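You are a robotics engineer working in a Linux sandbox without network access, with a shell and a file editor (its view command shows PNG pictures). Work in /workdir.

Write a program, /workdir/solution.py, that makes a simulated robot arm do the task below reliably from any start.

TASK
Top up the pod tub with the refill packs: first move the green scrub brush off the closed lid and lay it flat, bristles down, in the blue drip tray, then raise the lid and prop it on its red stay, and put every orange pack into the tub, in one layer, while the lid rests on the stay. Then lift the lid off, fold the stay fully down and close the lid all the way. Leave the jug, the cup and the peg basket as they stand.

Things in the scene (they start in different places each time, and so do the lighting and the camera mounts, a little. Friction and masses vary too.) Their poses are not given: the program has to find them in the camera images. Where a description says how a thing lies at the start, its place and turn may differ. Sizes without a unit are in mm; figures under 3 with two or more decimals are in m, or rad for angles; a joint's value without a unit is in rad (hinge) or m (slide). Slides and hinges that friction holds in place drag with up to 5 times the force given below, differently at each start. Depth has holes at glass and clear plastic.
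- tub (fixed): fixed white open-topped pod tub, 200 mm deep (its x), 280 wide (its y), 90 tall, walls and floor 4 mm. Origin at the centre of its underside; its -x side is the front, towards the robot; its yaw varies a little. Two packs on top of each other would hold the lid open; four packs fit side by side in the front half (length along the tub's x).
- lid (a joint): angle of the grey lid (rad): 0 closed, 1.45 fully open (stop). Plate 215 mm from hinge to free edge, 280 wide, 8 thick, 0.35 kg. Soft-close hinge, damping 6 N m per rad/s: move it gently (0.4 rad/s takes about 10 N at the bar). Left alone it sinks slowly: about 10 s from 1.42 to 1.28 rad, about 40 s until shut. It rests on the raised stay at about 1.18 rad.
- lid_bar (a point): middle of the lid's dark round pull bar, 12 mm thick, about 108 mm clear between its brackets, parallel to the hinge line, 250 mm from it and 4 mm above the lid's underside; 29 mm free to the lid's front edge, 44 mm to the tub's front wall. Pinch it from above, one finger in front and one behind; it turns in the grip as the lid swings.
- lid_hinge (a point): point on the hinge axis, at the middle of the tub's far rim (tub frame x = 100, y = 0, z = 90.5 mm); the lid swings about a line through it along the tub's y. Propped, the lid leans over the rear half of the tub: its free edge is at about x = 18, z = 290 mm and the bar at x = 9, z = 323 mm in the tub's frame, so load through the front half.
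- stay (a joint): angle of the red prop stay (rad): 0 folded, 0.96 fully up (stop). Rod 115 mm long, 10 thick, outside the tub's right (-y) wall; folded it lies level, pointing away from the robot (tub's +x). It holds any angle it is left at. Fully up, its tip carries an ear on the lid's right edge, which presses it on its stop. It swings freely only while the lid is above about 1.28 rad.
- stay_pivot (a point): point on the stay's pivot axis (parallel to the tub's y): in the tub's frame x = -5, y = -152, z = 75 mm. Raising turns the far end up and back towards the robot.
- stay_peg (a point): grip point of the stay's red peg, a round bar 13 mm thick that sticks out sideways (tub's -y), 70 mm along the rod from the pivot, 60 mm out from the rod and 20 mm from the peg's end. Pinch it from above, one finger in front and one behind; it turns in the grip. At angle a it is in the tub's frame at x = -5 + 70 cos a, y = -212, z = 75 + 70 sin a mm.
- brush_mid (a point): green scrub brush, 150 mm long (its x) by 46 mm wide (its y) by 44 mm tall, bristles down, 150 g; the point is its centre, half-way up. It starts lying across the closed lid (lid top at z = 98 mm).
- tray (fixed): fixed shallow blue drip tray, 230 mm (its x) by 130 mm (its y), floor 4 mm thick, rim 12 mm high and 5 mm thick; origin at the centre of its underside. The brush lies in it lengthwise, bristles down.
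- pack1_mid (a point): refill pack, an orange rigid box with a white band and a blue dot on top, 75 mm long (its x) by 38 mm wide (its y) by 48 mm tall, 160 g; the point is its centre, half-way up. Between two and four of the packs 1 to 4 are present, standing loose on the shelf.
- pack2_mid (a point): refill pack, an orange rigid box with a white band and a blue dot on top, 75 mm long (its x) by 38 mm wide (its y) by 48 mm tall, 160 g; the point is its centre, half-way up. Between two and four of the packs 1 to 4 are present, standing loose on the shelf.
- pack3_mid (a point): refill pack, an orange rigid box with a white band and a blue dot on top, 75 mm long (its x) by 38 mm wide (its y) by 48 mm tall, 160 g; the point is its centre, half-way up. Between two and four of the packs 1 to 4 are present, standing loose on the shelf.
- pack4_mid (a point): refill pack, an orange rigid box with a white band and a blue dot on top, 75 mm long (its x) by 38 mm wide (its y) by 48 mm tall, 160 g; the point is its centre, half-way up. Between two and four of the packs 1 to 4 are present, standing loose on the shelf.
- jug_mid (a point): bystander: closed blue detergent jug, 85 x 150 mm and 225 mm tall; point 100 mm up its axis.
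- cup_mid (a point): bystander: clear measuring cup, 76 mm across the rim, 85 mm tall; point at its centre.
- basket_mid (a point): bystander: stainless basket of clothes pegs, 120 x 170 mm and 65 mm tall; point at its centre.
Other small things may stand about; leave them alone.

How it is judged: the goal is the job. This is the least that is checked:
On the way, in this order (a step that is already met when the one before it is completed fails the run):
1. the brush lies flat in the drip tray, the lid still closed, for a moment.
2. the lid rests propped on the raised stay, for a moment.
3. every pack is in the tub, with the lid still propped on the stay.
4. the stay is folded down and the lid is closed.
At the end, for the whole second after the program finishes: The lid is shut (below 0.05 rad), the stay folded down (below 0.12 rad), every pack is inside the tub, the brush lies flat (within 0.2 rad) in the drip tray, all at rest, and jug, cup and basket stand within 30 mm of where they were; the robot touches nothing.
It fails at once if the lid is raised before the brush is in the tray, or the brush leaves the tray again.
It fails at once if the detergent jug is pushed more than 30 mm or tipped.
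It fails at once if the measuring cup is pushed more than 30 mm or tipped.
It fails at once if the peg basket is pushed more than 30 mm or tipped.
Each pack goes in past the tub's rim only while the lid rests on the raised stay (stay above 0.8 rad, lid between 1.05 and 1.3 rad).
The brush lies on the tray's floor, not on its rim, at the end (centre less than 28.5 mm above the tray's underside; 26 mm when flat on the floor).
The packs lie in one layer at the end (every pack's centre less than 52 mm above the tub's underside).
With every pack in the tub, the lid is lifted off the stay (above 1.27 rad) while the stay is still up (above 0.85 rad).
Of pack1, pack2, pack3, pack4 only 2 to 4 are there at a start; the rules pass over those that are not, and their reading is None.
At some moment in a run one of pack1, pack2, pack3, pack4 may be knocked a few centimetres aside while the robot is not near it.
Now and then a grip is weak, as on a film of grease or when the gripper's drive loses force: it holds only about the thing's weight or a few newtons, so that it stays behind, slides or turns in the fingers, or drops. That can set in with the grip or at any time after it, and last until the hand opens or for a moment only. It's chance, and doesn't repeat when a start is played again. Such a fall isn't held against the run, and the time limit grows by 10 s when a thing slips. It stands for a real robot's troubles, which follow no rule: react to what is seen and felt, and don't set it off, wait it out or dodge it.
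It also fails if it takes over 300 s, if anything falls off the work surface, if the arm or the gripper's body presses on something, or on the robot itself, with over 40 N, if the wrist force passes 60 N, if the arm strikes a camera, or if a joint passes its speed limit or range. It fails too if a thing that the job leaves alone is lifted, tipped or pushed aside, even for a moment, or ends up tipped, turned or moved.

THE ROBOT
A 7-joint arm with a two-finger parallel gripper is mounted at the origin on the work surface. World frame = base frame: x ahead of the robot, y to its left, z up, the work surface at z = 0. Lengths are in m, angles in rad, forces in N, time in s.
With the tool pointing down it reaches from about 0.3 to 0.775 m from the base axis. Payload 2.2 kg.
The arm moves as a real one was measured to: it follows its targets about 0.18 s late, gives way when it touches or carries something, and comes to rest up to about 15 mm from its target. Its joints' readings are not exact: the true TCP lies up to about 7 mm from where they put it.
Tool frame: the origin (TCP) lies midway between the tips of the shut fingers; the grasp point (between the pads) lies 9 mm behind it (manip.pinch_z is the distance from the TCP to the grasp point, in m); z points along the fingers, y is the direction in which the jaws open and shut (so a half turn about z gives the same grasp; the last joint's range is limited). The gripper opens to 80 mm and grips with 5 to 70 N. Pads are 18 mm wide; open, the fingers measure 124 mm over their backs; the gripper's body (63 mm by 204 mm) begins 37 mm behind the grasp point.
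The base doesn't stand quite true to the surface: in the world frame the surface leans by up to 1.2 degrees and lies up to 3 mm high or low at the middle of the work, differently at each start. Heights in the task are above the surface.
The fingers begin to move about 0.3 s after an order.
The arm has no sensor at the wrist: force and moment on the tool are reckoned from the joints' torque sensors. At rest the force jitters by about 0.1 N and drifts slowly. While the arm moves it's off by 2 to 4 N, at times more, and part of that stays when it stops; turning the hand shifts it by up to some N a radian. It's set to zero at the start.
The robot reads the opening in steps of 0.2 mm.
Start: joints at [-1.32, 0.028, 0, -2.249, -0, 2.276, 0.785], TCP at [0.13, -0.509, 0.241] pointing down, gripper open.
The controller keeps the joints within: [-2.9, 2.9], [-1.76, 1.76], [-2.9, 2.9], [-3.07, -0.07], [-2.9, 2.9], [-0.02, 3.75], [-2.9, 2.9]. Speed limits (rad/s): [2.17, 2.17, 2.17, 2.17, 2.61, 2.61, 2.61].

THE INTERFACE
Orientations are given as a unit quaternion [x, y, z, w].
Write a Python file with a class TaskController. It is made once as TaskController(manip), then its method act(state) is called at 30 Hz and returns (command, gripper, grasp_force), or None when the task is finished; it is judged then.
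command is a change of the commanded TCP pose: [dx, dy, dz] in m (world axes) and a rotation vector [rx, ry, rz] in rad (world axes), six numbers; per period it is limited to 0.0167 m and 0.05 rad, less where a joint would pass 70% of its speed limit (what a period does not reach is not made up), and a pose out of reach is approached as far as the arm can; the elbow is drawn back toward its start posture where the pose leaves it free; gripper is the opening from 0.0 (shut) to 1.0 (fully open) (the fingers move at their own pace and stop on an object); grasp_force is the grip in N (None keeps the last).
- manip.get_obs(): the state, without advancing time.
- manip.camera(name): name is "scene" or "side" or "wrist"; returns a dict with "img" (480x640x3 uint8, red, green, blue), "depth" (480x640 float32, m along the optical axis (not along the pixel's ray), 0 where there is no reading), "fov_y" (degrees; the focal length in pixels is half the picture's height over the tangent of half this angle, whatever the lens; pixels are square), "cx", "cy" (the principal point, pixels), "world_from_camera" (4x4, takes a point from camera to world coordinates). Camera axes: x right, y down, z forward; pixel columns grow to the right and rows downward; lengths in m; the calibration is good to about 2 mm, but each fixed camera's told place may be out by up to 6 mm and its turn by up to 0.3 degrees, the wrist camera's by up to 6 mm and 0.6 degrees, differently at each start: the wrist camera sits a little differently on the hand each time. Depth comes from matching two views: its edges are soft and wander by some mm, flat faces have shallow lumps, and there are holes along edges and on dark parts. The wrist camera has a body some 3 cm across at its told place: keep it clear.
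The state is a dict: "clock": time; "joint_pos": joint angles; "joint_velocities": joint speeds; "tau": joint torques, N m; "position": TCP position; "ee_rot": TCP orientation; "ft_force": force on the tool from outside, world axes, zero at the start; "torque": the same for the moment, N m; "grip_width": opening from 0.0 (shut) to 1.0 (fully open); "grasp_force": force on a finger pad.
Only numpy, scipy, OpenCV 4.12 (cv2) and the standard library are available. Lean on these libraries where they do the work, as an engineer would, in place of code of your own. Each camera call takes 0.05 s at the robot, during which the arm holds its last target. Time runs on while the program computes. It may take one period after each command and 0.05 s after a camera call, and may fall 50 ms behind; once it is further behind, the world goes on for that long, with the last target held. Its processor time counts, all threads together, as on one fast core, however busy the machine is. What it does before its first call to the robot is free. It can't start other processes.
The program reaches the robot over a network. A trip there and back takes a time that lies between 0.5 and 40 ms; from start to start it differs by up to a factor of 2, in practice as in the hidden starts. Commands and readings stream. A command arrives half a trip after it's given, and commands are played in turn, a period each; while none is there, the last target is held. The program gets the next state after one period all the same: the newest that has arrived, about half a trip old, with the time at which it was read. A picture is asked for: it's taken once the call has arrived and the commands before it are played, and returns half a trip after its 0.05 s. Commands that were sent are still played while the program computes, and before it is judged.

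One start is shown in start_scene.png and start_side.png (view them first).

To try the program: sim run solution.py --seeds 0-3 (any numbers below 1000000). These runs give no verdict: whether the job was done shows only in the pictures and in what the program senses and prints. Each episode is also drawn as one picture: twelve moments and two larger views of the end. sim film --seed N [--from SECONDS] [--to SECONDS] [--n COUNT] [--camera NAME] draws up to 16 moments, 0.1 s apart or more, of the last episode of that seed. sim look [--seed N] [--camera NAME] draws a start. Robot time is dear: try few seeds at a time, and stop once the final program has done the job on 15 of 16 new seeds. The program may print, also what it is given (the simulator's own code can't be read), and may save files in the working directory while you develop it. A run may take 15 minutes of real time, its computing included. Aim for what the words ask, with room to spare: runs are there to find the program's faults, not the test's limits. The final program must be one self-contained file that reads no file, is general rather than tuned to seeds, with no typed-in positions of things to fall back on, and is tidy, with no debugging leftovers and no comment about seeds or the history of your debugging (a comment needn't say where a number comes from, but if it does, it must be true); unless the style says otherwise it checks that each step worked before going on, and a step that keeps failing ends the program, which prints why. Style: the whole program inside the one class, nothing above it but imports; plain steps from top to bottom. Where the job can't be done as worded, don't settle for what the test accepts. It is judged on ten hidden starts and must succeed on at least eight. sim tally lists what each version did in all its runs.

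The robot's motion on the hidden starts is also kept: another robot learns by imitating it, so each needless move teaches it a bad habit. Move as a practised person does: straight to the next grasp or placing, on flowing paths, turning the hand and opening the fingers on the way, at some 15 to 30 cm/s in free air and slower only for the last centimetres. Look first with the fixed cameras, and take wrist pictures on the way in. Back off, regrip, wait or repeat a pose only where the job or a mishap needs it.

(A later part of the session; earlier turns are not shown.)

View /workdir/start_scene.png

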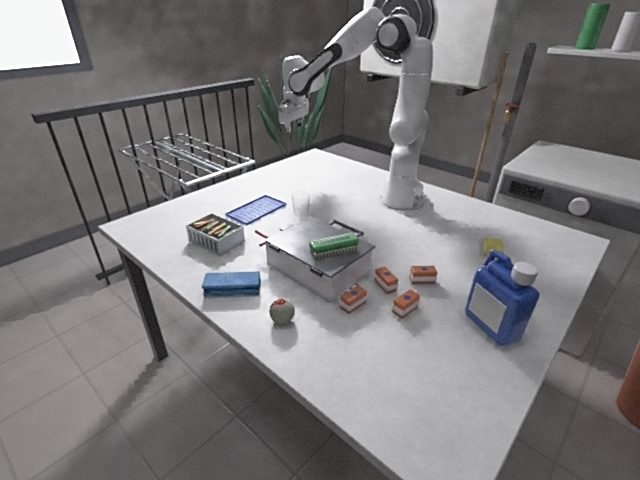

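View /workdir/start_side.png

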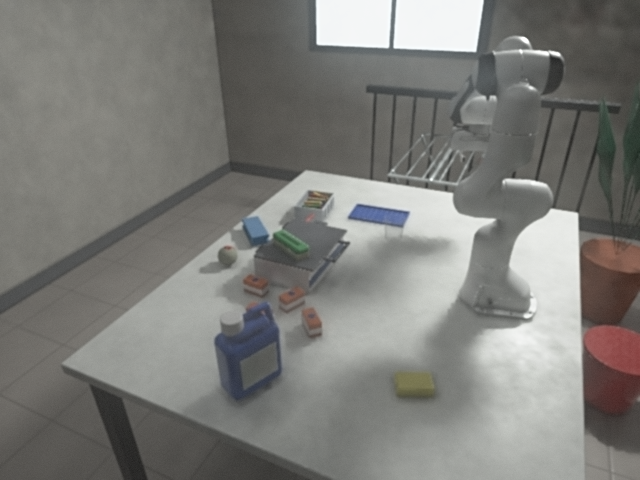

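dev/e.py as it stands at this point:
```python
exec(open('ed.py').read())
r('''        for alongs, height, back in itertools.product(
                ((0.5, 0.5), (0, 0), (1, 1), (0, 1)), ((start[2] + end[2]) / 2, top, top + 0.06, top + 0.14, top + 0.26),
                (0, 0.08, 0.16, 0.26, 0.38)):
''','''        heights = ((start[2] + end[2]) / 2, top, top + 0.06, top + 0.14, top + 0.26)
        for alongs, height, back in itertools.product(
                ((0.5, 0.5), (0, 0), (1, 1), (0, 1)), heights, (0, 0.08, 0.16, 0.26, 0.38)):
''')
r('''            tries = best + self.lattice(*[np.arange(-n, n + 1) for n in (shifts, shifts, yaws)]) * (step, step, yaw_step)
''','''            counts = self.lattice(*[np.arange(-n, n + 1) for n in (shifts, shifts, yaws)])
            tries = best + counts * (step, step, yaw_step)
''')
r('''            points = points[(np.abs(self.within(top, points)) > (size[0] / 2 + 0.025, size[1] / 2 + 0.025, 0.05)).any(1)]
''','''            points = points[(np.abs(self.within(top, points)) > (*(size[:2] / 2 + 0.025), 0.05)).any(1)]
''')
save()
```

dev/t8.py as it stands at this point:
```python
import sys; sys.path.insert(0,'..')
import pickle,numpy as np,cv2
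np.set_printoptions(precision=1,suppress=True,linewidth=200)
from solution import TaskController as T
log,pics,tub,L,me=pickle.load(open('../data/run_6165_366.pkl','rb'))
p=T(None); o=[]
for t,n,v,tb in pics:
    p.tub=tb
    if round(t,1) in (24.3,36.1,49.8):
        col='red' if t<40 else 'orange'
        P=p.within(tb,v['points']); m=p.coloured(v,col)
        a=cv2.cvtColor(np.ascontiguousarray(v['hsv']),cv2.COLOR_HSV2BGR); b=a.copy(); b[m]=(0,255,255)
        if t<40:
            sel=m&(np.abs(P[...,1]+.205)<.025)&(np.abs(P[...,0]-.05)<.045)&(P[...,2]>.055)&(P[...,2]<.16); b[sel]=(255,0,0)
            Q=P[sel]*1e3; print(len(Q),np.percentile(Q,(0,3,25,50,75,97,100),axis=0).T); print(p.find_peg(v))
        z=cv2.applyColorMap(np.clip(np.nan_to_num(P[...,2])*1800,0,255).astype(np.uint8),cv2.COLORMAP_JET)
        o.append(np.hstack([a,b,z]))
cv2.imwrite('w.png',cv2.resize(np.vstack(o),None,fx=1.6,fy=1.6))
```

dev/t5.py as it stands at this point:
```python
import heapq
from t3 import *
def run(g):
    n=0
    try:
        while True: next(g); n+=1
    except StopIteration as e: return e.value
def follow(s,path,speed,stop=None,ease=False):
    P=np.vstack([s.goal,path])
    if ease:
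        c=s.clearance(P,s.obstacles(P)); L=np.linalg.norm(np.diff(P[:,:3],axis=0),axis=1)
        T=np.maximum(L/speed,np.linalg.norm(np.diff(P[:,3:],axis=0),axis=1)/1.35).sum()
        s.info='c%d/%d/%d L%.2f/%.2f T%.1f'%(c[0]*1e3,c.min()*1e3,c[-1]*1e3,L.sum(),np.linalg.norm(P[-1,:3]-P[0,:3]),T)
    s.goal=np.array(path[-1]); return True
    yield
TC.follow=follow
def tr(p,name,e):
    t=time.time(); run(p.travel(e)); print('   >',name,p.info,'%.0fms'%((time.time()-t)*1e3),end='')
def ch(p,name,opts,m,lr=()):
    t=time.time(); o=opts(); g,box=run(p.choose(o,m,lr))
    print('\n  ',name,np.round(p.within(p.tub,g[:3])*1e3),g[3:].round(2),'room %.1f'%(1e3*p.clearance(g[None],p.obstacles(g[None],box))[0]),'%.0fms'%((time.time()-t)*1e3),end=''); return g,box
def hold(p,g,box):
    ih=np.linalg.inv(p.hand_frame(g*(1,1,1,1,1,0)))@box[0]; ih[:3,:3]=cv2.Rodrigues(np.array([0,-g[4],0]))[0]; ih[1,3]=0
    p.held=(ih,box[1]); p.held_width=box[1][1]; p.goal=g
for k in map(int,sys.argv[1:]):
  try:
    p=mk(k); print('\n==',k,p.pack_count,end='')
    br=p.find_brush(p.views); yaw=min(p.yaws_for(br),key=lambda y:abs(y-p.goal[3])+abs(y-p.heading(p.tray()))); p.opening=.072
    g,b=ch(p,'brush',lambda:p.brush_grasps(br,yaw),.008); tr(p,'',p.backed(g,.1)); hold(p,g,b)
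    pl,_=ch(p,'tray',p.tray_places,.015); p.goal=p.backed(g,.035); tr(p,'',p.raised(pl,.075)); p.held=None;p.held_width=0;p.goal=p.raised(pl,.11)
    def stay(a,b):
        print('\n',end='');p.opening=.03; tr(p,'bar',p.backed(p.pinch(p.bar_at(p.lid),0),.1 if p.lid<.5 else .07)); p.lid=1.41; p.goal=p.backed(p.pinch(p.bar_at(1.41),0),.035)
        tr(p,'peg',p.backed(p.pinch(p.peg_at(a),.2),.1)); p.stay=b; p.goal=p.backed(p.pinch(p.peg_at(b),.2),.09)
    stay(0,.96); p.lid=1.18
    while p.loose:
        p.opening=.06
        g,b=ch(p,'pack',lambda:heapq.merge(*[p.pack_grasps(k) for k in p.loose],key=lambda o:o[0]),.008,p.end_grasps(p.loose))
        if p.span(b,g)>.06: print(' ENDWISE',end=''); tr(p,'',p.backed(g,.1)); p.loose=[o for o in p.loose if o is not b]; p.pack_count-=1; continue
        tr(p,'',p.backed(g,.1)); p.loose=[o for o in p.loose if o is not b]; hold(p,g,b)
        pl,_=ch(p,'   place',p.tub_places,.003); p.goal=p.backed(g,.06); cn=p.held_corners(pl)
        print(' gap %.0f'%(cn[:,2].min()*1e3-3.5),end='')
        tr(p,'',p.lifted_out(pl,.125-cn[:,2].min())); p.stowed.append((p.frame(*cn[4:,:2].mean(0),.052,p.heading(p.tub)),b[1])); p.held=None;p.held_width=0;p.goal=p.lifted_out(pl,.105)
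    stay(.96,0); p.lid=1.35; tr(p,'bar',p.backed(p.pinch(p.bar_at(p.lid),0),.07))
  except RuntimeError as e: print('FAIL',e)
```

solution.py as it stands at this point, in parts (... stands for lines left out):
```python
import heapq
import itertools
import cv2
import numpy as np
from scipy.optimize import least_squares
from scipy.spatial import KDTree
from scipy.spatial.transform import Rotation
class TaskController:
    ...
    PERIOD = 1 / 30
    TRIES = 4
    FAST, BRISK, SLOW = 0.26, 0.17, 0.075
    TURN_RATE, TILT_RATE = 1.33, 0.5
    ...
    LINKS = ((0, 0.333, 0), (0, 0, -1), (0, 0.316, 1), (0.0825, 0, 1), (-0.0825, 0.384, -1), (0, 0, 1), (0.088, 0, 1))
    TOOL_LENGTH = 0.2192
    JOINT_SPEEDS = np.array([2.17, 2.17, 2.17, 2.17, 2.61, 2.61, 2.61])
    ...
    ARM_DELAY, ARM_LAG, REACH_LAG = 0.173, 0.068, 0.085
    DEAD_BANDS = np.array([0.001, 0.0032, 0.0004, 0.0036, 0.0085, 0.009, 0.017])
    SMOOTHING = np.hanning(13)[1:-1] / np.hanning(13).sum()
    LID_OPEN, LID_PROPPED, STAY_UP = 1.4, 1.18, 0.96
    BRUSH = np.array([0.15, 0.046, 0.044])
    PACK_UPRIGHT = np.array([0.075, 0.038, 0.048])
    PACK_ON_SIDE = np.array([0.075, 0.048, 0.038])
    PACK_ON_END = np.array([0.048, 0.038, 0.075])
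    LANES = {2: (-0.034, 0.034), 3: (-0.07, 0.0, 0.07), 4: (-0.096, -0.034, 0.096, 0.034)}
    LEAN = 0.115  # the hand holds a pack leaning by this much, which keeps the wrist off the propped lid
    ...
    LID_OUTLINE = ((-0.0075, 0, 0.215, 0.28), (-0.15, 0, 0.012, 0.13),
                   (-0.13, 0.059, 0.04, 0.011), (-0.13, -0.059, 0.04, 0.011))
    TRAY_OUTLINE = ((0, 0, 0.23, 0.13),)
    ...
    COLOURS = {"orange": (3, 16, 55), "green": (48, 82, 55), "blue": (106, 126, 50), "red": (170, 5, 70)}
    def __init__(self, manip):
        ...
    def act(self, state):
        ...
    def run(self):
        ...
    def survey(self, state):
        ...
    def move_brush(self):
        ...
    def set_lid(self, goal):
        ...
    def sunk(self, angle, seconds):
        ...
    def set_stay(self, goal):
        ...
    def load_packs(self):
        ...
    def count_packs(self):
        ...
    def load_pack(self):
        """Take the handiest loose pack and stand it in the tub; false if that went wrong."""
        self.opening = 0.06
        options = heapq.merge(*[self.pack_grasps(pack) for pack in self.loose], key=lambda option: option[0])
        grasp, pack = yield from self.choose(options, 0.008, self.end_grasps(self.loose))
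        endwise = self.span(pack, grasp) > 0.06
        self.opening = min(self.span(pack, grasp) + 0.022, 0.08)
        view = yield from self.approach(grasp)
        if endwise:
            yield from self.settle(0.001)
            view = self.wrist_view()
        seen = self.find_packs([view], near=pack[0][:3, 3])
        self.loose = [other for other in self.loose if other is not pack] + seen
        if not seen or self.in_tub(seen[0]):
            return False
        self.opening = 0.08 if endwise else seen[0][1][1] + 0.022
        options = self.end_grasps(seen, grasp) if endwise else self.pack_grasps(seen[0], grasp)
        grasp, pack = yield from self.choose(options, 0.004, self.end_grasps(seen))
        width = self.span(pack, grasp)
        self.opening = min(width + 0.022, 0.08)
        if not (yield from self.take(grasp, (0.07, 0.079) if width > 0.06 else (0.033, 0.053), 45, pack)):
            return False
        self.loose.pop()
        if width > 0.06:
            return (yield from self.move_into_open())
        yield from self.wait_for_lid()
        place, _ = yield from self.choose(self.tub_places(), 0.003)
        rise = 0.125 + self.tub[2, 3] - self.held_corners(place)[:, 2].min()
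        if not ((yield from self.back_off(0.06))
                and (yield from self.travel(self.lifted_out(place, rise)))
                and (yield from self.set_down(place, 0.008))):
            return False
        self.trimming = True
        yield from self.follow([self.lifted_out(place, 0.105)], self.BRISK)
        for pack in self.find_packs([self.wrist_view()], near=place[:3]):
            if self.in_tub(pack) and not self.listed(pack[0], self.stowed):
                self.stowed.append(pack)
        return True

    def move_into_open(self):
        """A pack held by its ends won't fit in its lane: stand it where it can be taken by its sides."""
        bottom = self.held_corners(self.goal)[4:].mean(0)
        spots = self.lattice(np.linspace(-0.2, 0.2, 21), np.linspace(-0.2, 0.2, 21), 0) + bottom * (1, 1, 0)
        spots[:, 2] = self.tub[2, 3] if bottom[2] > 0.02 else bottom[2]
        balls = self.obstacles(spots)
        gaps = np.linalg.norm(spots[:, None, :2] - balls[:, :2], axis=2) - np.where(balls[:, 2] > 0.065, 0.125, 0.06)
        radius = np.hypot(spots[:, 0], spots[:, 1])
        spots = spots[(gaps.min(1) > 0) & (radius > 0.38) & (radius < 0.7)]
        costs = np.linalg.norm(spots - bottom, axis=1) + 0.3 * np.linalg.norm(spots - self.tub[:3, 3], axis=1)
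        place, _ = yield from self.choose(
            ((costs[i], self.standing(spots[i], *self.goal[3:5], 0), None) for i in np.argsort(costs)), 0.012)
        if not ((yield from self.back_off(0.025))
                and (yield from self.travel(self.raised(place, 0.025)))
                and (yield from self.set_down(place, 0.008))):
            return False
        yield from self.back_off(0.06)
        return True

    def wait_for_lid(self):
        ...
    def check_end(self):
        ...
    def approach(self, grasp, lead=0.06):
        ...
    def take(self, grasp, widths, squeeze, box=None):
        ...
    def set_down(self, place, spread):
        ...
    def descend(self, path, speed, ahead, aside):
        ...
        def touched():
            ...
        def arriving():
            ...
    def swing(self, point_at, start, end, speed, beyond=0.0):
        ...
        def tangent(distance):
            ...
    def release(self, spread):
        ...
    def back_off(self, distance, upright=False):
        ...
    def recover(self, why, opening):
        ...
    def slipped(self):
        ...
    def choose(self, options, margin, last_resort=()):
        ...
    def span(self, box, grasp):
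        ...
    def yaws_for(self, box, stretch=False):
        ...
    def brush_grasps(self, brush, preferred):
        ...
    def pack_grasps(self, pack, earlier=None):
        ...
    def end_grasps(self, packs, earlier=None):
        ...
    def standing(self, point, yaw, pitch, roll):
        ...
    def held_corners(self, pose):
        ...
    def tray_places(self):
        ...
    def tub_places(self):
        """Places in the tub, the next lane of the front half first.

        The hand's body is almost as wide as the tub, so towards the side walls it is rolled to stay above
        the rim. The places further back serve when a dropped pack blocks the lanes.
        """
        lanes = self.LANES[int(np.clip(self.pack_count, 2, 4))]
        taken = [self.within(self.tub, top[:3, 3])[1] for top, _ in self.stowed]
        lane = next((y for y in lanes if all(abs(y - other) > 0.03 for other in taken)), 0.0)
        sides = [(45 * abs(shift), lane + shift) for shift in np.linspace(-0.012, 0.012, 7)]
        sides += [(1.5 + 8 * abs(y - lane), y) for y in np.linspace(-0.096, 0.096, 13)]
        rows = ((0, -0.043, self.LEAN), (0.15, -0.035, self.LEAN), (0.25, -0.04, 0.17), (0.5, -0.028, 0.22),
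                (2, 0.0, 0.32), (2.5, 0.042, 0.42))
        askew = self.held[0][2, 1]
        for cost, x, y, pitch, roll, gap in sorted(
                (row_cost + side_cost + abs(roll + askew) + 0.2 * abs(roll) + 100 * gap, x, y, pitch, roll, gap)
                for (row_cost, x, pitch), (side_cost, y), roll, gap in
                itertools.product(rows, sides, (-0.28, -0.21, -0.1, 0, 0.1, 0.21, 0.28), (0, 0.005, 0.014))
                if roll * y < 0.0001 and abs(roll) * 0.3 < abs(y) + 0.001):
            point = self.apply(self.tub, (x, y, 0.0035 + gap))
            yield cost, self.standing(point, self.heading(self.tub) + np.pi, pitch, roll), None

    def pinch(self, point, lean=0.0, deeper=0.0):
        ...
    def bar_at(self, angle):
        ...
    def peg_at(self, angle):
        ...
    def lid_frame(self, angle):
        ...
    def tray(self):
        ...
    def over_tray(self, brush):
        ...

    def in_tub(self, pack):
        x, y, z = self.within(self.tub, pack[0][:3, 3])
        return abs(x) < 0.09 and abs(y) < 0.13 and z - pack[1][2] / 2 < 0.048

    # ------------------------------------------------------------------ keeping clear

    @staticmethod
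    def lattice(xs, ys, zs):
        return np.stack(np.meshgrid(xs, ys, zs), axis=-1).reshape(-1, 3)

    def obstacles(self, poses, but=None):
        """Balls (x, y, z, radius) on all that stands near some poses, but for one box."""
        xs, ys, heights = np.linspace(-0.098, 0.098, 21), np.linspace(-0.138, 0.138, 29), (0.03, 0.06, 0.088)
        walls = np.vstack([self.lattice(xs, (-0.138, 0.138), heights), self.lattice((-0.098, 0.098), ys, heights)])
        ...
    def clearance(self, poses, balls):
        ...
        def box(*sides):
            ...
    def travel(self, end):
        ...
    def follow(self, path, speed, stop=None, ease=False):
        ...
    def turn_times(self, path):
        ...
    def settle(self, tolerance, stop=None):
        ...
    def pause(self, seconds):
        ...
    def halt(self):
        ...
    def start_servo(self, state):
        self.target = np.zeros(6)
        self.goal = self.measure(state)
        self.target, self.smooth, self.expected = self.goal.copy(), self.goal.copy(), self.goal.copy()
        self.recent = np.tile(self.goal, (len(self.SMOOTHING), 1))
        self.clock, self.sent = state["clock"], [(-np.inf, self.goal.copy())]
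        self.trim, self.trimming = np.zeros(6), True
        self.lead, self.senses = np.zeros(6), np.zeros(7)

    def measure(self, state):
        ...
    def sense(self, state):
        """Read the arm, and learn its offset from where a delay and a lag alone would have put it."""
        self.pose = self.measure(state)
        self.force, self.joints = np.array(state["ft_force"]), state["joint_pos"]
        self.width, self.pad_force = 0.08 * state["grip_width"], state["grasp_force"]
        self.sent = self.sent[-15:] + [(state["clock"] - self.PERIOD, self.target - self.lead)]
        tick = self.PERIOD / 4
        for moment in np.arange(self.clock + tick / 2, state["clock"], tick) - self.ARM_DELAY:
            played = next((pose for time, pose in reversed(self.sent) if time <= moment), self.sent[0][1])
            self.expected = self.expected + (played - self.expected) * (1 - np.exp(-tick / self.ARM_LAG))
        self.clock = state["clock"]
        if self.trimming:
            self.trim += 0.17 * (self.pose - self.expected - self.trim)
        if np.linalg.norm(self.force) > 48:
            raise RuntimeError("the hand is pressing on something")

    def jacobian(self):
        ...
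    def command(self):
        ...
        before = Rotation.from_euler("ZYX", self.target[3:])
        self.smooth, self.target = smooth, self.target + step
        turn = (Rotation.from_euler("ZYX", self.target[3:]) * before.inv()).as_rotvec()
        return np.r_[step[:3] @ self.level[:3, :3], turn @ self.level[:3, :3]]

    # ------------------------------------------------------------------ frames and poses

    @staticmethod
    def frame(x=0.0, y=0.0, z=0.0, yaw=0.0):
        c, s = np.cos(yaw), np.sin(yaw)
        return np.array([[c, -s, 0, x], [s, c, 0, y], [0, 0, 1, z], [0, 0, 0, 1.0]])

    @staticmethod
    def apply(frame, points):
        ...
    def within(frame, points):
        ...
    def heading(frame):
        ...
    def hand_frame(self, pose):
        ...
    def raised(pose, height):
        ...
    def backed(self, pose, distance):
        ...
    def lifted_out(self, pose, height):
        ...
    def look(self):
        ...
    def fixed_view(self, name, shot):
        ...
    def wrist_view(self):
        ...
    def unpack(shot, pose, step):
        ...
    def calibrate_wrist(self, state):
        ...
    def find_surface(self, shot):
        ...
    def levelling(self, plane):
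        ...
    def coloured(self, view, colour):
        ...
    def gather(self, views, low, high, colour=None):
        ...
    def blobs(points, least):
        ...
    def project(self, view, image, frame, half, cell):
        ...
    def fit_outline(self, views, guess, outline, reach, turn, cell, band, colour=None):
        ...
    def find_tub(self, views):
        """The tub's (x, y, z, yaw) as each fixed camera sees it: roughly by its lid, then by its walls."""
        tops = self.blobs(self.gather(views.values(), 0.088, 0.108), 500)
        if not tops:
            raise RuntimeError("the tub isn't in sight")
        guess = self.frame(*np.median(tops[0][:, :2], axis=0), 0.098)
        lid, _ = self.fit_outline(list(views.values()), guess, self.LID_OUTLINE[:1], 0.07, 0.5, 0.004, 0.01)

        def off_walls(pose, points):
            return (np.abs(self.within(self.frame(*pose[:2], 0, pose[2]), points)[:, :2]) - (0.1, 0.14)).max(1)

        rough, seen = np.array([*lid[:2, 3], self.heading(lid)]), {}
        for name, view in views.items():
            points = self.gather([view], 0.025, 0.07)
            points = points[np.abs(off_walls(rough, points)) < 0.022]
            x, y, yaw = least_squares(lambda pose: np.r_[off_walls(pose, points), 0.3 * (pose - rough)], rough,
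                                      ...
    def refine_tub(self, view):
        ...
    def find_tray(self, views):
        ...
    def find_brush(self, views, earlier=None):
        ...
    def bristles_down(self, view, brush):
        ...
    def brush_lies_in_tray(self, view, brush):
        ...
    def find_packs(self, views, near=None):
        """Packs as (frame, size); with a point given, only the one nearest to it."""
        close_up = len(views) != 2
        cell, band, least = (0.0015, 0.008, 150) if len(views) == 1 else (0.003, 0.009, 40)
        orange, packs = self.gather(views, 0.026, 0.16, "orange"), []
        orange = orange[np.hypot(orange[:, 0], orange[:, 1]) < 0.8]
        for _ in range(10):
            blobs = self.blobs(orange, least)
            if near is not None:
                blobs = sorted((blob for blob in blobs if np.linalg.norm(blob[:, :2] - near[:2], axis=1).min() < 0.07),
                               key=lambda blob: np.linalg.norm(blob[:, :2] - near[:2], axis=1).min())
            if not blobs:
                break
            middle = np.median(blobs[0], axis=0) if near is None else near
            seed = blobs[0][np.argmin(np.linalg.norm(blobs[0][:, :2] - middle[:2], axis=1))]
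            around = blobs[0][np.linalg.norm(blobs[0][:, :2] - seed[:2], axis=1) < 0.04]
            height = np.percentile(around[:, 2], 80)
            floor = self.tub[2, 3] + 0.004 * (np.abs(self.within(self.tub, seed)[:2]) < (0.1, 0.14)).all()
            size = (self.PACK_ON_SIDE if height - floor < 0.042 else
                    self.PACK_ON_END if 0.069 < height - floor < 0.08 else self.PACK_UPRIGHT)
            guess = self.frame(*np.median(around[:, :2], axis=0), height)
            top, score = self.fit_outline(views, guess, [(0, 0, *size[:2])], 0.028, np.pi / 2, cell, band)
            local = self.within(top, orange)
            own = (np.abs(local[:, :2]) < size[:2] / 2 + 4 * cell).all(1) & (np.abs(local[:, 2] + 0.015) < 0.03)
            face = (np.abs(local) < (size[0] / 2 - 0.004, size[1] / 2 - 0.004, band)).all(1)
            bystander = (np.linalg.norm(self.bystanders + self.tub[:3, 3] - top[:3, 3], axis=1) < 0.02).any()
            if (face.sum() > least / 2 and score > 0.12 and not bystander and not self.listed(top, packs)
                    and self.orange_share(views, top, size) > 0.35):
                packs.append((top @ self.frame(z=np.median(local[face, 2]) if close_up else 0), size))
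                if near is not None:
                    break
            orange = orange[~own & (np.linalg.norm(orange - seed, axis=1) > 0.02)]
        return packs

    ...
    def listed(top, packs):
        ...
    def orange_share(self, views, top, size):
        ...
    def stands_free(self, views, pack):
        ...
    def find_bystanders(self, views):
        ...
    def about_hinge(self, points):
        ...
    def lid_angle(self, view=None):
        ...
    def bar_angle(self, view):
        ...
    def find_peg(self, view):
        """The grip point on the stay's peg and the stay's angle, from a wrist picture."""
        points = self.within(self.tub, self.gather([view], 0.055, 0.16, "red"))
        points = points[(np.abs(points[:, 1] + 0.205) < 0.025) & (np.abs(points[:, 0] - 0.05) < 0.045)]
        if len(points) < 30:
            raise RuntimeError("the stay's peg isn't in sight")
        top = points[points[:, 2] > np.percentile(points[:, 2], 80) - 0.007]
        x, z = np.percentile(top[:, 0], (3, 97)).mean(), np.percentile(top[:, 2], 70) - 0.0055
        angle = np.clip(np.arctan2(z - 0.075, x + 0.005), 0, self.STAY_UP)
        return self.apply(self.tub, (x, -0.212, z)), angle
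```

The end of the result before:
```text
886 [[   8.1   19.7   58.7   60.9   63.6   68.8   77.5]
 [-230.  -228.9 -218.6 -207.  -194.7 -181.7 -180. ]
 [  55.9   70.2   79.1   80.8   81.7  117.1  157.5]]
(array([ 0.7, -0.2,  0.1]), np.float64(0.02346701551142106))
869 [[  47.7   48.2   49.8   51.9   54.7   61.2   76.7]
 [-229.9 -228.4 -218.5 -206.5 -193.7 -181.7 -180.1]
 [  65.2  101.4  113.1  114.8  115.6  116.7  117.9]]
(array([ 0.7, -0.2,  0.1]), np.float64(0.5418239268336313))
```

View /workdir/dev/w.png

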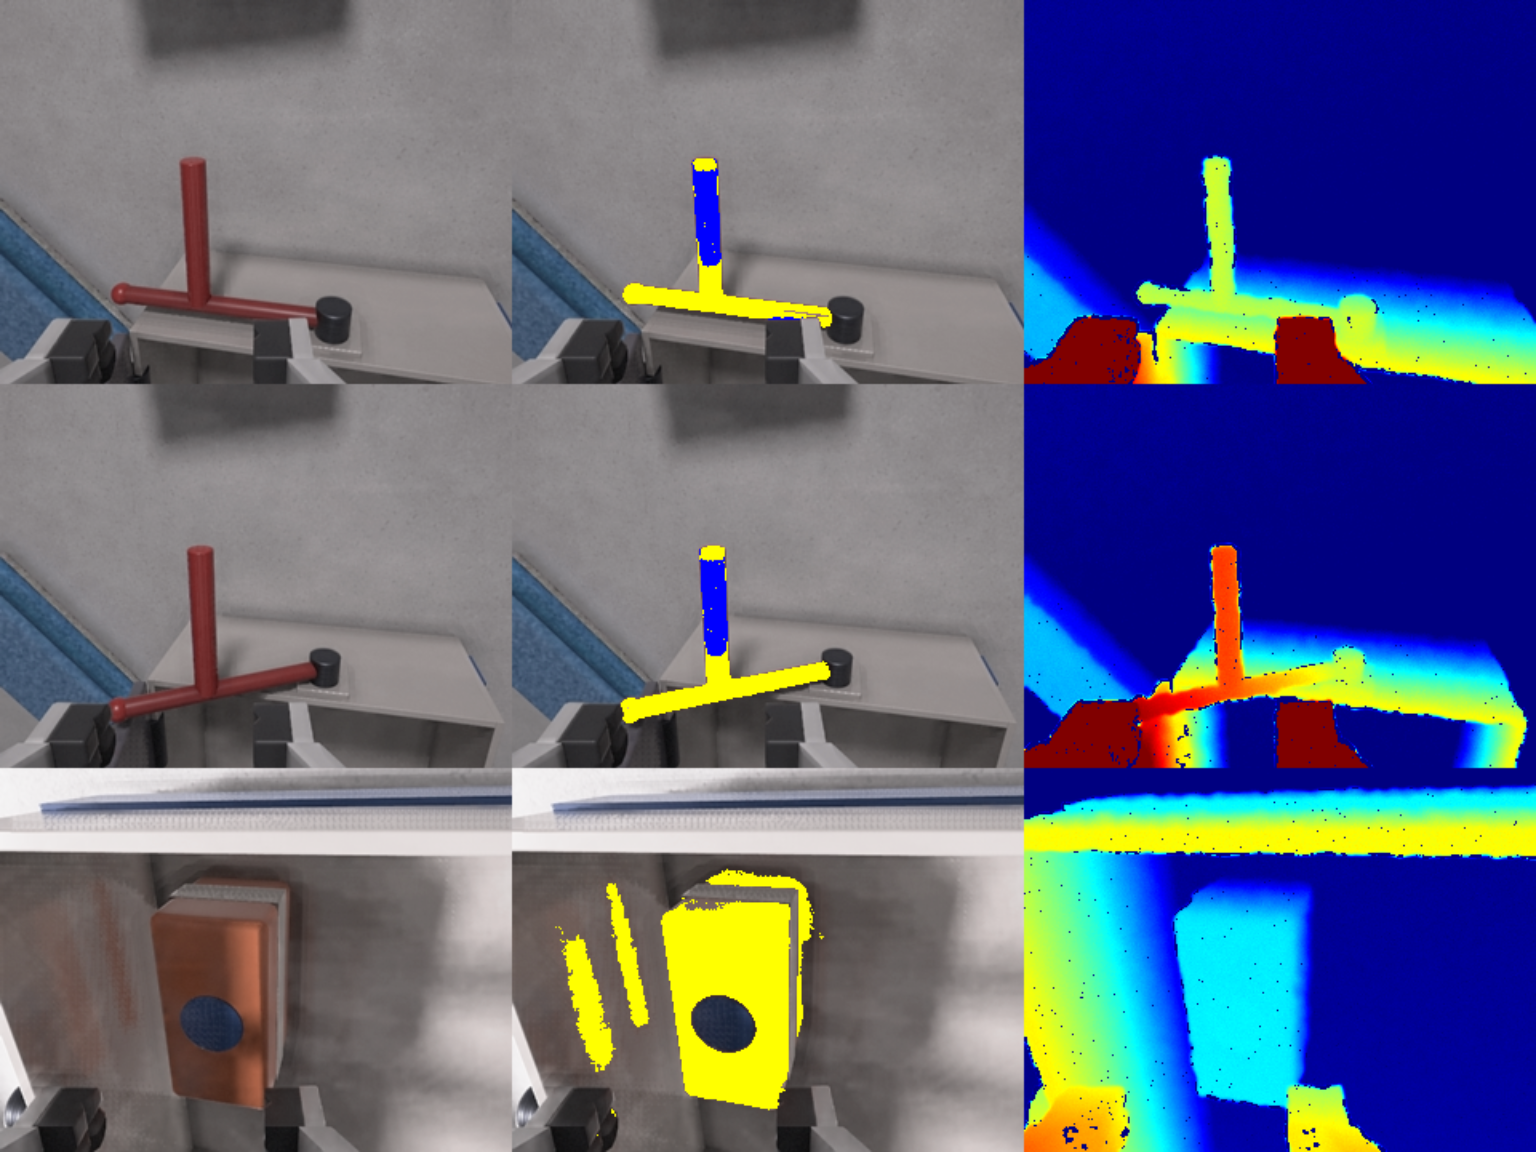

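```bash
cd /workdir/dev && cat > e.py <<'E'
exec(open('ed.py').read())
between('''        yield from self.wait_for_lid()
''','''    def move_into_open''','''        yield from self.wait_for_lid()
        return (yield from self.back_off(0.06)) and (yield from self.stow())

    def stow(self):
        """Stand the held pack in a free place in the tub, and note where it is seen to stand."""
        blocked = []
        for _ in range(self.TRIES):
            places = (option for option in self.tub_places()
                      if all(np.linalg.norm(option[1][:2] - other[:2]) > 0.04 for other in blocked))
            place, _ = yield from self.choose(places, 0.003)
            hover = self.lifted_out(place, 0.125 + self.tub[2, 3] - self.held_corners(place)[:, 2].min())
            if not (yield from self.travel(hover)):
                return False
            if self.stowed and self.track_stowed(self.wrist_view()):
                print(f"{self.clock:.1f} s: a pack has moved in the tub; choosing the place again.")
            elif (yield from self.set_down(place, 0.008)):
                self.trimming = True
                yield from self.follow([self.lifted_out(place, 0.105)], self.BRISK)
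                self.stowed += [pack for pack in self.find_packs([self.wrist_view()], near=place[:3])
                                if self.in_tub(pack) and not self.listed(pack[0], self.stowed)]
                return True
            elif self.slipped():
                return False
            else:
                print(f"{self.clock:.1f} s: something is in the way in the tub; trying another place.")
                blocked.append(place)
                yield from self.follow([hover], self.BRISK)
        raise RuntimeError("there is no free place in the tub")

''')
r('''    @staticmethod
    def listed(''','''    def track_stowed(self, view):
        """Look past the held pack and correct the places of the packs in the tub; true if one has moved."""
        view["points"][view["points"][..., 2] > self.tub[2, 3] + 0.095] = np.nan
        tops, moved = self.off_walls(self.gather([view], self.tub[2, 3] + 0.036, 0.1, "orange")), False
        tops = tops[(np.abs(self.within(self.tub, tops)[:, :2]) < (0.1, 0.14)).all(1)]
        for top, size in self.stowed:
            tops = tops[(np.abs(self.within(top, tops)[:, :2]) > size[:2] / 2 + 0.008).any(1)]
        for stray in self.blobs(tops, 150):
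            for pack in self.find_packs([view], near=np.median(stray, axis=0)):
                distances = [np.linalg.norm(top[:3, 3] - pack[0][:3, 3]) for top, _ in self.stowed]
                if self.in_tub(pack):
                    self.stowed[np.argmin(distances)] = pack
                    moved |= min(distances) > 0.008
        return moved

    def off_walls(self, points):
        """The points that aren't on the tub's glossy walls, which mirror the packs."""
        local = self.within(self.tub, points)
        return points[(np.abs((np.abs(local[:, :2]) - (0.098, 0.138)).max(1)) > 0.009) | (local[:, 2] > 0.092)]

    @staticmethod
    def listed(''')
r('''orange, packs = self.gather(views, 0.026, 0.16, "orange"), []''','''orange, packs = self.off_walls(self.gather(views, 0.026, 0.16, "orange")), []''')
r('''        def off_walls(pose, points):''','''        def outside(pose, points):''')
r('np.abs(off_walls(rough, points))','np.abs(outside(rough, points))')
r('np.r_[off_walls(pose, points), 0.3','np.r_[outside(pose, points), 0.3')
r('''        top = points[points[:, 2] > np.percentile(points[:, 2], 80) - 0.007]
''','''        points = points[(np.abs(points - np.median(points, axis=0))[:, ::2] < 0.011).all(1)]
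        top = points[points[:, 2] > np.percentile(points[:, 2], 80) - 0.007]
''')
r('''        if np.linalg.norm(self.force) > 48:
''','''        self.strain += 0.3 * (np.linalg.norm(self.force) - self.strain)
        if self.strain > 45:
''')
r('''        self.lead, self.senses = np.zeros(6), np.zeros(7)''','''        self.lead, self.senses, self.strain = np.zeros(6), np.zeros(7), 0.0''')
save()
E
python3 e.py; python3 t8.py | grep array
cat > t9.py <<'E'
import sys; sys.argv=['x']
exec(open('t5.py').read().split('for k in map')[0])
import collections
rng=np.random.default_rng(0); C=collections.Counter()
p=mk(31); p.stay=.96; p.lid=1.18; box=p.loose[1]; p.loose=[]; p.pack_count=4
g=np.r_[box[0][:3,3]-(0,0,.014),p.heading(box[0])+np.pi,.115,0]
for trial in range(60):
    p.stowed=[]; when=rng.integers(1,4); out=[]
    try:
      for n in range(4):
        if n==when:
            for _ in range(200):
                i=rng.integers(n); a=rng.uniform(0,6.28); d=rng.uniform(.02,.055)
                t=p.frame(d*np.cos(a),d*np.sin(a))@p.stowed[i][0]@p.frame(yaw=rng.normal(0,.35))
                cs=p.apply(t,p.lattice(np.linspace(-.0375,.0375,5),(-.019,.019),0))
                if (abs(p.within(p.tub,cs)[:,:2])<(.096,.136)).all() and not any((abs(p.within(o[0],cs)[:,:2])<(.0375,.019)).all(1).any() for j,o in enumerate(p.stowed) if j!=i): break
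            p.stowed[i]=(t,box[1]); out.append(('K',i,*np.round(p.within(p.tub,t[:3,3])[:2]*1e3),round(p.heading(t),1)))
        hold(p,g,box); t0=time.time(); pl,_=run(p.choose(p.tub_places(),.003)); cn=p.held_corners(pl)
        c=p.within(p.tub,cn[4:].mean(0)); room=p.clearance(pl[None],p.obstacles(pl[None]))[0]
        out.append('(%.0f,%.0f g%.0f p%.2f r%.0f %dms)'%(c[0]*1e3,c[1]*1e3,cn[:,2].min()*1e3-3.5,pl[4],room*1e3,(time.time()-t0)*1e3))
        p.stowed.append((p.frame(*cn[4:,:2].mean(0),.052,p.heading(p.tub)),box[1]))
    except RuntimeError as e: out.append('FAIL')
    print(*[o if isinstance(o,str) else 'K%d(%d,%d,%.1f)'%o[1:] for o in out[when:]])
E
OMP_NUM_THREADS=1 python3 t9.py
```

```text
(array([ 0.7, -0.2,  0.1]), np.float64(0.01540264328741015))
(array([ 0.7, -0.2,  0.1]), np.float64(0.5418239268336313))
K1(-38,-13,0.0) (-28,34 g14 p0.22 r3 105ms)
K0(15,-94,-0.1) (-35,-34 g0 p0.12 r9 11ms) (-35,96 g0 p0.12 r5 20ms) (-35,34 g0 p0.12 r4 12ms)
K1(-30,7,0.6) (42,-34 g5 p0.42 r4 297ms)
K1(-28,-12,-0.2) (-35,96 g0 p0.12 r5 18ms) (-28,38 g14 p0.22 r3 124ms)
K0(-51,-79,-0.0) (-35,96 g0 p0.12 r5 19ms) (-35,34 g0 p0.12 r4 11ms)
K1(-1,-45,-0.0) (-35,34 g0 p0.12 r9 12ms)
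K0(15,-90,-0.2) (-35,34 g0 p0.12 r4 11ms)
K2(-9,83,-0.4) (-35,34 g0 p0.12 r4 11ms)
K0(-15,-105,0.2) (-35,96 g0 p0.12 r5 19ms) (-35,34 g0 p0.12 r4 11ms)
K0(9,-87,0.0) (-35,-34 g0 p0.12 r6 11ms) (-35,96 g0 p0.12 r5 20ms) (-35,34 g0 p0.12 r4 11ms)
K0(4,-104,0.0) (-35,96 g0 p0.12 r5 19ms) (-35,34 g0 p0.12 r4 12ms)
K1(-50,-17,-0.1) (-35,96 g0 p0.12 r5 19ms) (-40,42 g5 p0.17 r4 66ms)
K1(-15,13,0.3) (-40,80 g0 p0.17 r4 272ms) (42,-34 g5 p0.42 r3 296ms)
K0(-8,-62,-0.4) (-35,16 g0 p0.12 r8 329ms) (-35,96 g0 p0.12 r5 494ms) (-43,-108 g0 p0.12 r-2 797ms)
K1(11,-4,0.4) (-43,42 g5 p0.12 r4 52ms)
K1(-19,7,-0.3) (-35,96 g0 p0.12 r5 270ms) (-43,-46 g5 p0.12 r2 565ms)
K0(-2,-79,1.0) (-35,-0 g0 p0.12 r12 107ms) (-35,80 g0 p0.12 r6 246ms) (-43,-34 g0 p0.12 r-4 565ms)
K0(-52,-82,-0.2) (-35,-30 g0 p0.12 r5 19ms) (-35,96 g0 p0.12 r5 19ms) (-43,30 g0 p0.12 r3 8ms)
K0(-7,-78,0.8) (-43,-26 g5 p0.12 r3 48ms) (-35,96 g0 p0.12 r5 20ms) (-43,30 g5 p0.12 r4 31ms)
K0(-20,-79,-0.3) (-35,-0 g0 p0.12 r9 109ms) (-35,80 g0 p0.12 r6 252ms) (42,-42 g14 p0.42 r2 575ms)
K1(-9,-35,-0.6) (-35,96 g0 p0.12 r5 19ms) (-40,34 g0 p0.17 r5 17ms)
K0(3,-72,0.3) (-35,96 g0 p0.12 r5 19ms) (-35,34 g0 p0.12 r4 12ms)
K1(-52,-23,0.2) (-40,42 g5 p0.17 r4 71ms)
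K0(-49,-51,-0.2) (-35,16 g0 p0.12 r9 324ms) (-35,96 g0 p0.12 r5 487ms) (0,-108 g14 p0.32 r2 779ms)
K0(-53,-82,-0.4) (-35,34 g0 p0.12 r4 11ms)
K0(-56,-109,0.1) (-35,-34 g0 p0.12 r9 11ms) (-35,96 g0 p0.12 r5 19ms) (-35,34 g0 p0.12 r4 11ms)
K1(-56,-10,0.1) (-35,96 g0 p0.12 r5 19ms) (42,34 g5 p0.42 r5 294ms)
K0(-56,-98,-0.2) (-35,96 g0 p0.12 r5 19ms) (-35,34 g0 p0.12 r4 12ms)
K1(10,-30,-0.1) (-35,96 g0 p0.12 r5 19ms) (-40,34 g0 p0.17 r9 19ms)
K1(-12,0,-0.1) (-35,80 g0 p0.12 r5 251ms) (-0,-46 g14 p0.32 r3 418ms)
K1(5,-29,0.3) (-35,34 g0 p0.12 r8 11ms)
K1(-8,-11,-0.2) (-35,96 g0 p0.12 r5 21ms) (0,48 g14 p0.32 r4 508ms)
K0(-9,-89,-0.4) (-35,34 g0 p0.12 r4 11ms)
K0(-19,-84,0.5) (-35,-26 g0 p0.12 r3 23ms) (-35,96 g0 p0.12 r5 19ms) (-43,30 g5 p0.12 r4 32ms)
K0(-6,-97,0.1) (-35,-34 g0 p0.12 r9 11ms) (-35,96 g0 p0.12 r5 20ms) (-35,34 g0 p0.12 r4 12ms)
K0(-55,-80,-0.0) (-35,96 g0 p0.12 r5 19ms) (-35,34 g0 p0.12 r4 12ms)
K2(-9,105,-0.1) (-35,34 g0 p0.12 r4 11ms)
K1(-41,-2,-0.3) (0,48 g14 p0.32 r3 550ms)
K0(-49,-59,0.6) (-40,16 g0 p0.17 r6 346ms) (-35,96 g0 p0.12 r5 491ms) (42,-32 g5 p0.42 r3 693ms)
K0(-22,-115,-0.0) (-35,96 g0 p0.12 r5 19ms) (-35,34 g0 p0.12 r4 12ms)
K1(-14,16,-0.1) (-43,-38 g14 p0.12 r3 78ms) (-35,96 g0 p0.12 r5 19ms)
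K1(-57,-46,0.0) (-35,96 g0 p0.12 r5 20ms) (-35,34 g0 p0.12 r9 12ms)
K0(12,-95,-0.6) (-35,-34 g0 p0.12 r7 13ms) (-35,96 g0 p0.12 r5 20ms) (-35,34 g0 p0.12 r4 11ms)
K1(-51,0,0.5) (-40,80 g0 p0.17 r4 264ms) (42,-34 g5 p0.42 r4 290ms)
K1(-18,-10,0.6) (-35,96 g0 p0.12 r5 19ms) (-40,48 g14 p0.17 r1 554ms)
K1(-21,-14,-0.2) (42,38 g5 p0.42 r4 313ms)
K1(-11,8,0.0) (0,-42 g14 p0.32 r3 386ms)
K1(-1,-13,0.4) (-35,96 g0 p0.12 r5 20ms) (-40,38 g0 p0.17 r4 26ms)
K1(10,-31,-0.3) (-35,96 g0 p0.12 r5 20ms) (-35,34 g0 p0.12 r6 11ms)
K0(-3,-67,-0.0) (-35,-0 g0 p0.12 r8 107ms) (-35,80 g0 p0.12 r6 245ms) (42,48 g0 p0.42 r-3 567ms)
K0(-16,-104,-0.3) (-35,96 g0 p0.12 r5 19ms) (-35,34 g0 p0.12 r4 12ms)
K2(-28,70,-0.5) (-40,16 g14 p0.17 r1 560ms)
K1(-5,-32,0.1) (-35,96 g0 p0.12 r5 19ms) (-35,34 g0 p0.12 r4 13ms)
K0(-13,-100,-0.2) (-35,-34 g0 p0.12 r7 11ms) (-35,96 g0 p0.12 r5 19ms) (-35,34 g0 p0.12 r4 11ms)
K1(7,-26,0.2) (-35,96 g0 p0.12 r5 20ms) (-35,34 g0 p0.12 r5 12ms)
K0(-35,-51,0.4) (-35,16 g0 p0.12 r6 326ms) (-35,96 g0 p0.12 r5 480ms) (0,-108 g14 p0.32 r1 770ms)
K1(-10,-45,-0.3) (-35,96 g0 p0.12 r5 19ms) (-35,34 g0 p0.12 r4 12ms)
K2(9,85,-0.1) (-35,34 g0 p0.12 r4 11ms)
K1(-55,-17,0.0) (-35,96 g0 p0.12 r5 20ms) (-43,46 g14 p0.12 r5 122ms)
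K1(-10,-5,-0.1) (-35,96 g0 p0.12 r5 20ms) (-28,38 g14 p0.22 r2 563ms)
```

```bash
cd /workdir/dev && cat > e.py <<'E'
exec(open('ed.py').read())
r("np.linspace(-0.096, 0.096, 13)]","np.linspace(-0.099, 0.099, 19)]")
r("(0, 0.005, 0.014))","(0, 0.005, 0.018))")
save()
E
python3 e.py; OMP_NUM_THREADS=1 python3 t9.py > t9.out; grep -cE 'r-|r[01] ' t9.out;  grep -E 'r-|FAIL|r[01] ' t9.out; grep -cE 'p0.(32|42)' t9.out
cat > inj2.py <<'E'

Base2=TaskController
class TaskController(Base2):
    def mode(s): return s.tub_seen['scene'][0]>0.61
    def tub_places(s):
        n=len(s.stowed)
        for c,p,b in super().tub_places():
            if s.mode():
                if n==0:
                    yield c,s.standing(s.apply(s.tub,(-.025,-.05,.0035)),p[3]+.25,.2,.1),b
                yield c,p,b
            elif n in (0,1) or abs(p[4]-(0,0,.32,.42,.42)[n])<.01: yield c,p,b
    def stow(s):
        r=yield from super().stow()
        if s.mode() and len(s.stowed)==1: s.stowed[0]=(s.tub@s.frame(-.035,-.095,.052),s.stowed[0][1])
        return r
    def track_stowed(s,v):
        t=_t.time(); r=super().track_stowed(v); s.say('track',r,'%.0fms'%((_t.time()-t)*1e3),[s.T(a[:3,3]) for a,_ in s.stowed]); return r
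E
cd ..; cat solution.py dev/wrap.py dev/inj2.py > dev/run.py; sim run dev/run.py --seeds 102,202
```

```text
2
K0(-8,-62,-0.4) (-35,11 g0 p0.12 r4 321ms) (-35,88 g0 p0.12 r3 516ms) (-43,-108 g18 p0.12 r0 979ms)
K0(-3,-67,-0.0) (-35,-0 g0 p0.12 r8 100ms) (-35,77 g0 p0.12 r3 289ms) (-43,44 g0 p0.12 r-3 761ms)
4
seed 102: ran (83.9 s, 0.47 s of it while the program computed)
  peaks (forces smoothed over 0.04 s; joint_speed as a share of its limit): {'wrist_N': 15.66, 'joint_speed': 0.7}
  printed:
    3.4 tub moved [16.5 -7.6  1.4] -0.003
    5.1 take True [ 11.4  39.7 121.7] [0.49 0.   0.  ] err [ 1.5 -0.5 -1.4] [-0.001  0.004 -0.008] w 45.6
    8.0 set True [ -36.2 -261.7   31.7] [-0.11  0.    0.27] err [ 2.8 -1.1  2.8] dF [-0.   0.6  1. ]
    10.4 tub moved [-9.   1.8 -0.2] 0.003
    12.0 take True [-150.    -0.    81.5] [-1.61  0.    0.  ] err [ 0.1  0.4 -0.4] [-0.007 -0.001  0.003] w 11.2
    15.9 swing True 0.000>1.40 [ 57.2  -3.1 332. ] trim [-0.  1. -0.] Fmax 18.1 end [-9.   1.5  6.4]
    16.3   lid 1.413
    18.3   peg [  63.  -212.    76.6] 0.023
    19.9 take True [  65.2 -212.    66.1] [-1.61  0.    0.2 ] err [ 0.7 -0.5 -0.4] [-0.002  0.009  0.003] w 12.4
    21.7 swing True 0.023>0.96 [  34.5 -212.3  128.6] trim [-5.  3.  1.] Fmax 20.7 end [ 7.2 -1.9 -7.6]
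    22.6   peg [  33.2 -212.   132.5] 0.960
    22.6   lid 1.353
    26.2   packs [([28.3, 348.6, 46.9], 0.24, 0.048)] near [ 24.6 349.4  46.4]
    27.7 take True [ 28.3 348.6  32.9] [0.2  0.12 0.  ] err [2.3 0.7 0. ] [-0.005 -0.002 -0.001] w 37.6
    27.7   lid 1.353
    27.7   lid 1.265
    28.3   lid 1.254
    28.9   lid 1.241
    29.5   lid 1.228
    34.2 set True [-37.3 -88.9  40.9] [3.1  0.12 0.21] err [ 3.2 -1.   1.1] dF [ 0.7 -2.1  2.2]
    34.9   packs [([-31.0, -93.6, 51.3], -0.04, 0.048)] near [-37.3 -88.9  40.9]
    37.3   packs [([-146.0, 380.4, 47.0], -0.94, 0.048)] near [-141.6  374.9   46.7]
    38.9 take True [-146.   380.4   33. ] [2.16 0.12 0.  ] err [ 1.6  1.  -0.2] [ 0.     0.005 -0.002] w 37.6
    38.9   lid 1.188
    41.0 track False 2ms [array([-31. , -93.6,  51.3])]
    42.8 set True [-34.7 -30.7  39.1] [3.1  0.12 0.1 ] err [ 3.3 -0.8  1.7] dF [-0.9 -2.9 -0.1]
    43.4   packs [([-33.6, -31.8, 51.2], -0.02, 0.048)] near [-34.7 -30.7  39.1]
    45.8   packs [([-28.1, 460.6, 47.4], 0.46, 0.048)] near [-22.6 458.6  49.3]
    47.4 take True [-28.1 460.6  31.7] [ 3.56  0.12 -0.14] err [2.1 1.  0.2] [-0.     0.003  0.004] w 39.0
    47.4   lid 1.191
    49.3 track False 2ms [array([-31. , -93.6,  51.3]), array([-33.6, -31.8,  51.2])]
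    50.9 set True [-4.2 93.4 63.5] [ 3.1   0.32 -0.21] err [ 3.1 -0.4  0.6] dF [-1.  -1.4  1.7]
    51.5   packs [([4.0, 95.1, 51.5], 0.01, 0.048)] near [-4.2 93.4 63.5]
    53.8   packs [([-85.4, 228.5, 47.4], 0.81, 0.048)] near [-86.3 223.4  46.9]
    55.2 take True [-85.4 228.5  30.2] [ 0.77  0.12 -0.27] err [ 1.1  1.9 -0.3] [-0.017 -0.006  0.005] w 41.0
    55.2   lid 1.191
    57.6 track False 3ms [array([-31. , -93.6,  51.3]), array([-33.6, -31.8,  51.2]), array([ 4. , 95.1, 51.5])]
    59.2 set True [31.2 33.7 64.3] [3.1  0.42 0.  ] err [2.9 1.3 0. ] dF [0.  1.5 2.5]
    59.9   packs [([42.4, 28.2, 52.2], 0.04, 0.048)] near [31.2 33.7 64.3]
    65.8 take True [  7.1   0.  313.1] [-1.61  0.    0.  ] err [0.3 0.2 0.3] [-0.006 -0.001  0.   ] w 11.2
    67.2 swing True 1.174>1.40 [ 58.7  -0.2 328.7] trim [ 3. -1. -1.] Fmax 10.8 end [-8.1 -0.1  3.5]
    67.6   lid 1.414
    69.4   peg [  32.7 -212.   132.8] 0.960
    71.1 take True [  34.5 -212.   124.2] [-1.61  0.    0.2 ] err [1.2 0.  0.9] [-0.001  0.005  0.008] w 12.4
    72.7 swing True 0.960>0.00 [  66.4 -211.8   63.6] trim [-4.  1.  2.] Fmax 19.4 end [-5.8  1.7  9.2]
    73.7   peg [  63.2 -212.    75.3] 0.005
    73.7   lid 1.352
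    77.4 take True [ 30.6  -0.  321.9] [-1.61  0.    0.  ] err [-1.8 -0.8  1.1] [-0.001 -0.009  0.003] w 11.2
    81.0 swing True 1.273>-0.01 [-149.7    2.6   88. ] trim [ 9. -4. -4.] Fmax 14.1 end [2.3 0.4 6.6]
    81.4   lid 0.010
    82.2   lid 0.009
    Done at 82.2 s: brush in the tray, 4 packs in the tub, stay folded, lid shut.
    file 6032_-619
seed 202: ran (91.49 s, 0.13 s of it while the program computed)
  peaks (forces smoothed over 0.04 s; joint_speed as a share of its limit): {'wrist_N': 24.83, 'joint_speed': 0.66}
  printed:
    3.6 tub moved [ 10.8 -12.8   1.2] 0.014
    5.4 take True [-24.4  30.7 122. ] [-1.03  0.    0.  ] err [ 1.4 -0.7 -3.3] [-0.002 -0.009 -0.005] w 45.6
    6.0 s: the brush isn't in the tray; looking again.
    8.3 tub moved [-0.  -1.4  0.5] -0.002
    10.0 take True [-25.7  29.4 121.6] [-1.01  0.    0.  ] err [ 1.6 -0.  -0.1] [-0.001 -0.003 -0.001] w 45.6
    13.6 set True [-262.9 -421.2   27.6] [0.13 0.   0.  ] err [ 1.6 -2.4  0.6] dF [0.5 0.6 0.4]
    16.5 tub moved [-4.8  4.6 -0.4] 0.017
    18.0 take True [-150.    -0.    81.5] [-1.53  0.    0.  ] err [ 0.2  0.  -0.6] [-0.    -0.002 -0.002] w 11.2
    22.0 swing True 0.000>1.40 [ 57.   -5.9 332.4] trim [2. 1. 0.] Fmax 16.4 end [-9.  -5.1  9.9]
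    22.3   lid 1.412
    24.4   peg [  62.3 -212.    75.9] 0.014
    26.0 take True [  64.5 -212.    65.4] [-1.53  0.    0.2 ] err [ 0.3 -0.2 -0.1] [-0.003  0.01  -0.   ] w 12.4
    27.7 swing True 0.014>0.96 [  33.  -212.   128.2] trim [-6.  3.  1.] Fmax 28.0 end [15.4 -1.4 -9. ]
    28.6   peg [  31.7 -212.   132.8] 0.960
    28.6   lid 1.333
    32.2   packs [([7.5, 232.0, 47.8], -1.62, 0.048)] near [  6.6 230.1  45.6]
    33.7 take True [  7.5 232.   33.8] [1.57 0.12 0.  ] err [ 2.1  1.2 -0.2] [-0.003  0.002 -0.003] w 37.6
    33.7   lid 1.333
    33.7   lid 1.245
    34.3   lid 1.233
    38.4 set True [-36.1 -89.   40.5] [3.19 0.12 0.21] err [6.3 0.2 7.9] dF [ 0.2 -0.8 -0.8]
    39.0   packs [([-31.9, -93.0, 51.4], -0.02, 0.048)] near [-36.1 -89.   40.5]
    40.8   packs [([-129.3, 237.8, 47.3], -0.6, 0.048)] near [-125.2  236.3   44.8]
    42.4 take True [-129.3  237.8   33.3] [2.59 0.12 0.  ] err [ 1.4  0.7 -0.3] [-0.002  0.003 -0.   ] w 37.6
    42.4   lid 1.183
    44.1 track False 1ms [array([-35., -95.,  52.])]
    47.3 set False [-34.  -30.7  39. ] [3.19 0.12 0.1 ] err [ 5.9  1.5 46. ] dF [-6.5  1.2 16.5]
    47.3 s: something is in the way in the tub; trying another place.
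    48.2   packs [([-38.0, -32.1, 51.2], 0.11, 0.048)] near [-65.6 -35.   50.8]
    48.2 track True 20ms [array([-38. , -32.1,  51.2])]
    48.2 s: a pack has moved in the tub; choosing the place again.
    49.0 track False 2ms [array([-38. , -32.1,  51.2])]
    50.7 set True [-42.  -97.   45.4] [3.19 0.12 0.21] err [3.9 0.6 3.1] dF [ 2.6  6.6 -2.8]
    51.3   packs [([-39.5, -98.9, 51.5], -0.03, 0.048)] near [-42.  -97.   45.4]
    53.7   packs [([-52.3, 387.3, 48.1], 0.75, 0.048)] near [-47.1 386.9  49. ]
    55.3 take True [-52.3 387.3  34.1] [3.94 0.12 0.  ] err [ 1.3  1.4 -0.2] [-0.003  0.002 -0.003] w 37.6
    55.3   lid 1.187
    56.9 track False 1ms [array([-38. , -32.1,  51.2]), array([-39.5, -98.9,  51.5])]
    58.7 set True [-40.9  93.   40.6] [ 3.19  0.12 -0.21] err [2.2 0.7 3.3] dF [-1.9 -1.  -1.6]
    59.4   packs [([-40.0, 97.6, 51.0], 0.02, 0.048)] near [-40.9  93.   40.6]
    61.7   packs [([-177.6, 439.4, 47.9], 1.2, 0.048)] near [-173.5  433.6   48.1]
    63.3 take True [-177.6  439.4   33.9] [ 1.25 -0.18  0.  ] err [ 0.8  1.7 -0.1] [ 0.002 -0.004  0.002] w 37.6
    63.3   lid 1.187
    65.6 track False 2ms [array([-38. , -32.1,  51.2]), array([-39.5, -98.9,  51.5]), array([-40. ,  97.6,  51. ])]
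    67.4 set True [-46.9  30.7  48.2] [ 3.19  0.12 -0.1 ] err [1.9 0.3 2.5] dF [1.9 0.3 1. ]
    68.1   packs [([-39.2, 32.4, 51.3], -0.02, 0.048)] near [-46.9  30.7  48.2]
    73.6 take True [  7.3   0.  313.3] [-1.53  0.    0.  ] err [ 1.2  1.3 -0.5] [-0.012  0.008 -0.001] w 11.2
    74.9 swing True 1.175>1.40 [ 60.    0.5 327.7] trim [ 5.  3. -3.] Fmax 13.1 end [-10.9  -0.5   3.3]
    75.3   lid 1.416
    77.1   peg [  32.  -212.   132.6] 0.960
    78.8 take True [  33.8 -212.   124. ] [-1.53  0.    0.2 ] err [ 1.1 -0.2  0.2] [-0.001  0.006  0.004] w 12.4
    80.5 swing True 0.960>0.00 [  65.  -212.    63.7] trim [-6.  3.  1.] Fmax 19.8 end [-6.9 -1.  10.3]
    81.4   peg [  61.9 -212.    75.6] 0.009
    81.4   lid 1.346
    85.2 take True [ 31.5  -0.  322.2] [-1.53  0.    0.  ] err [-1.8 -1.5  0.9] [-0.    -0.01   0.003] w 11.2
    88.8 swing True 1.277>-0.01 [-149.5    4.    88.1] trim [ 8. -1. -4.] Fmax 14.2 end [3.9 0.6 5.3]
    89.2   lid -0.001
    90.0   lid 0.003
    Done at 90.0 s: brush in the tray, 4 packs in the tub, stay folded, lid shut.
    file 6165_366
seed 102 drawn, picture: /workdir/pics/film_56_102.png
seed 202 drawn, picture: /workdir/pics/film_56_202.png
2 run
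```

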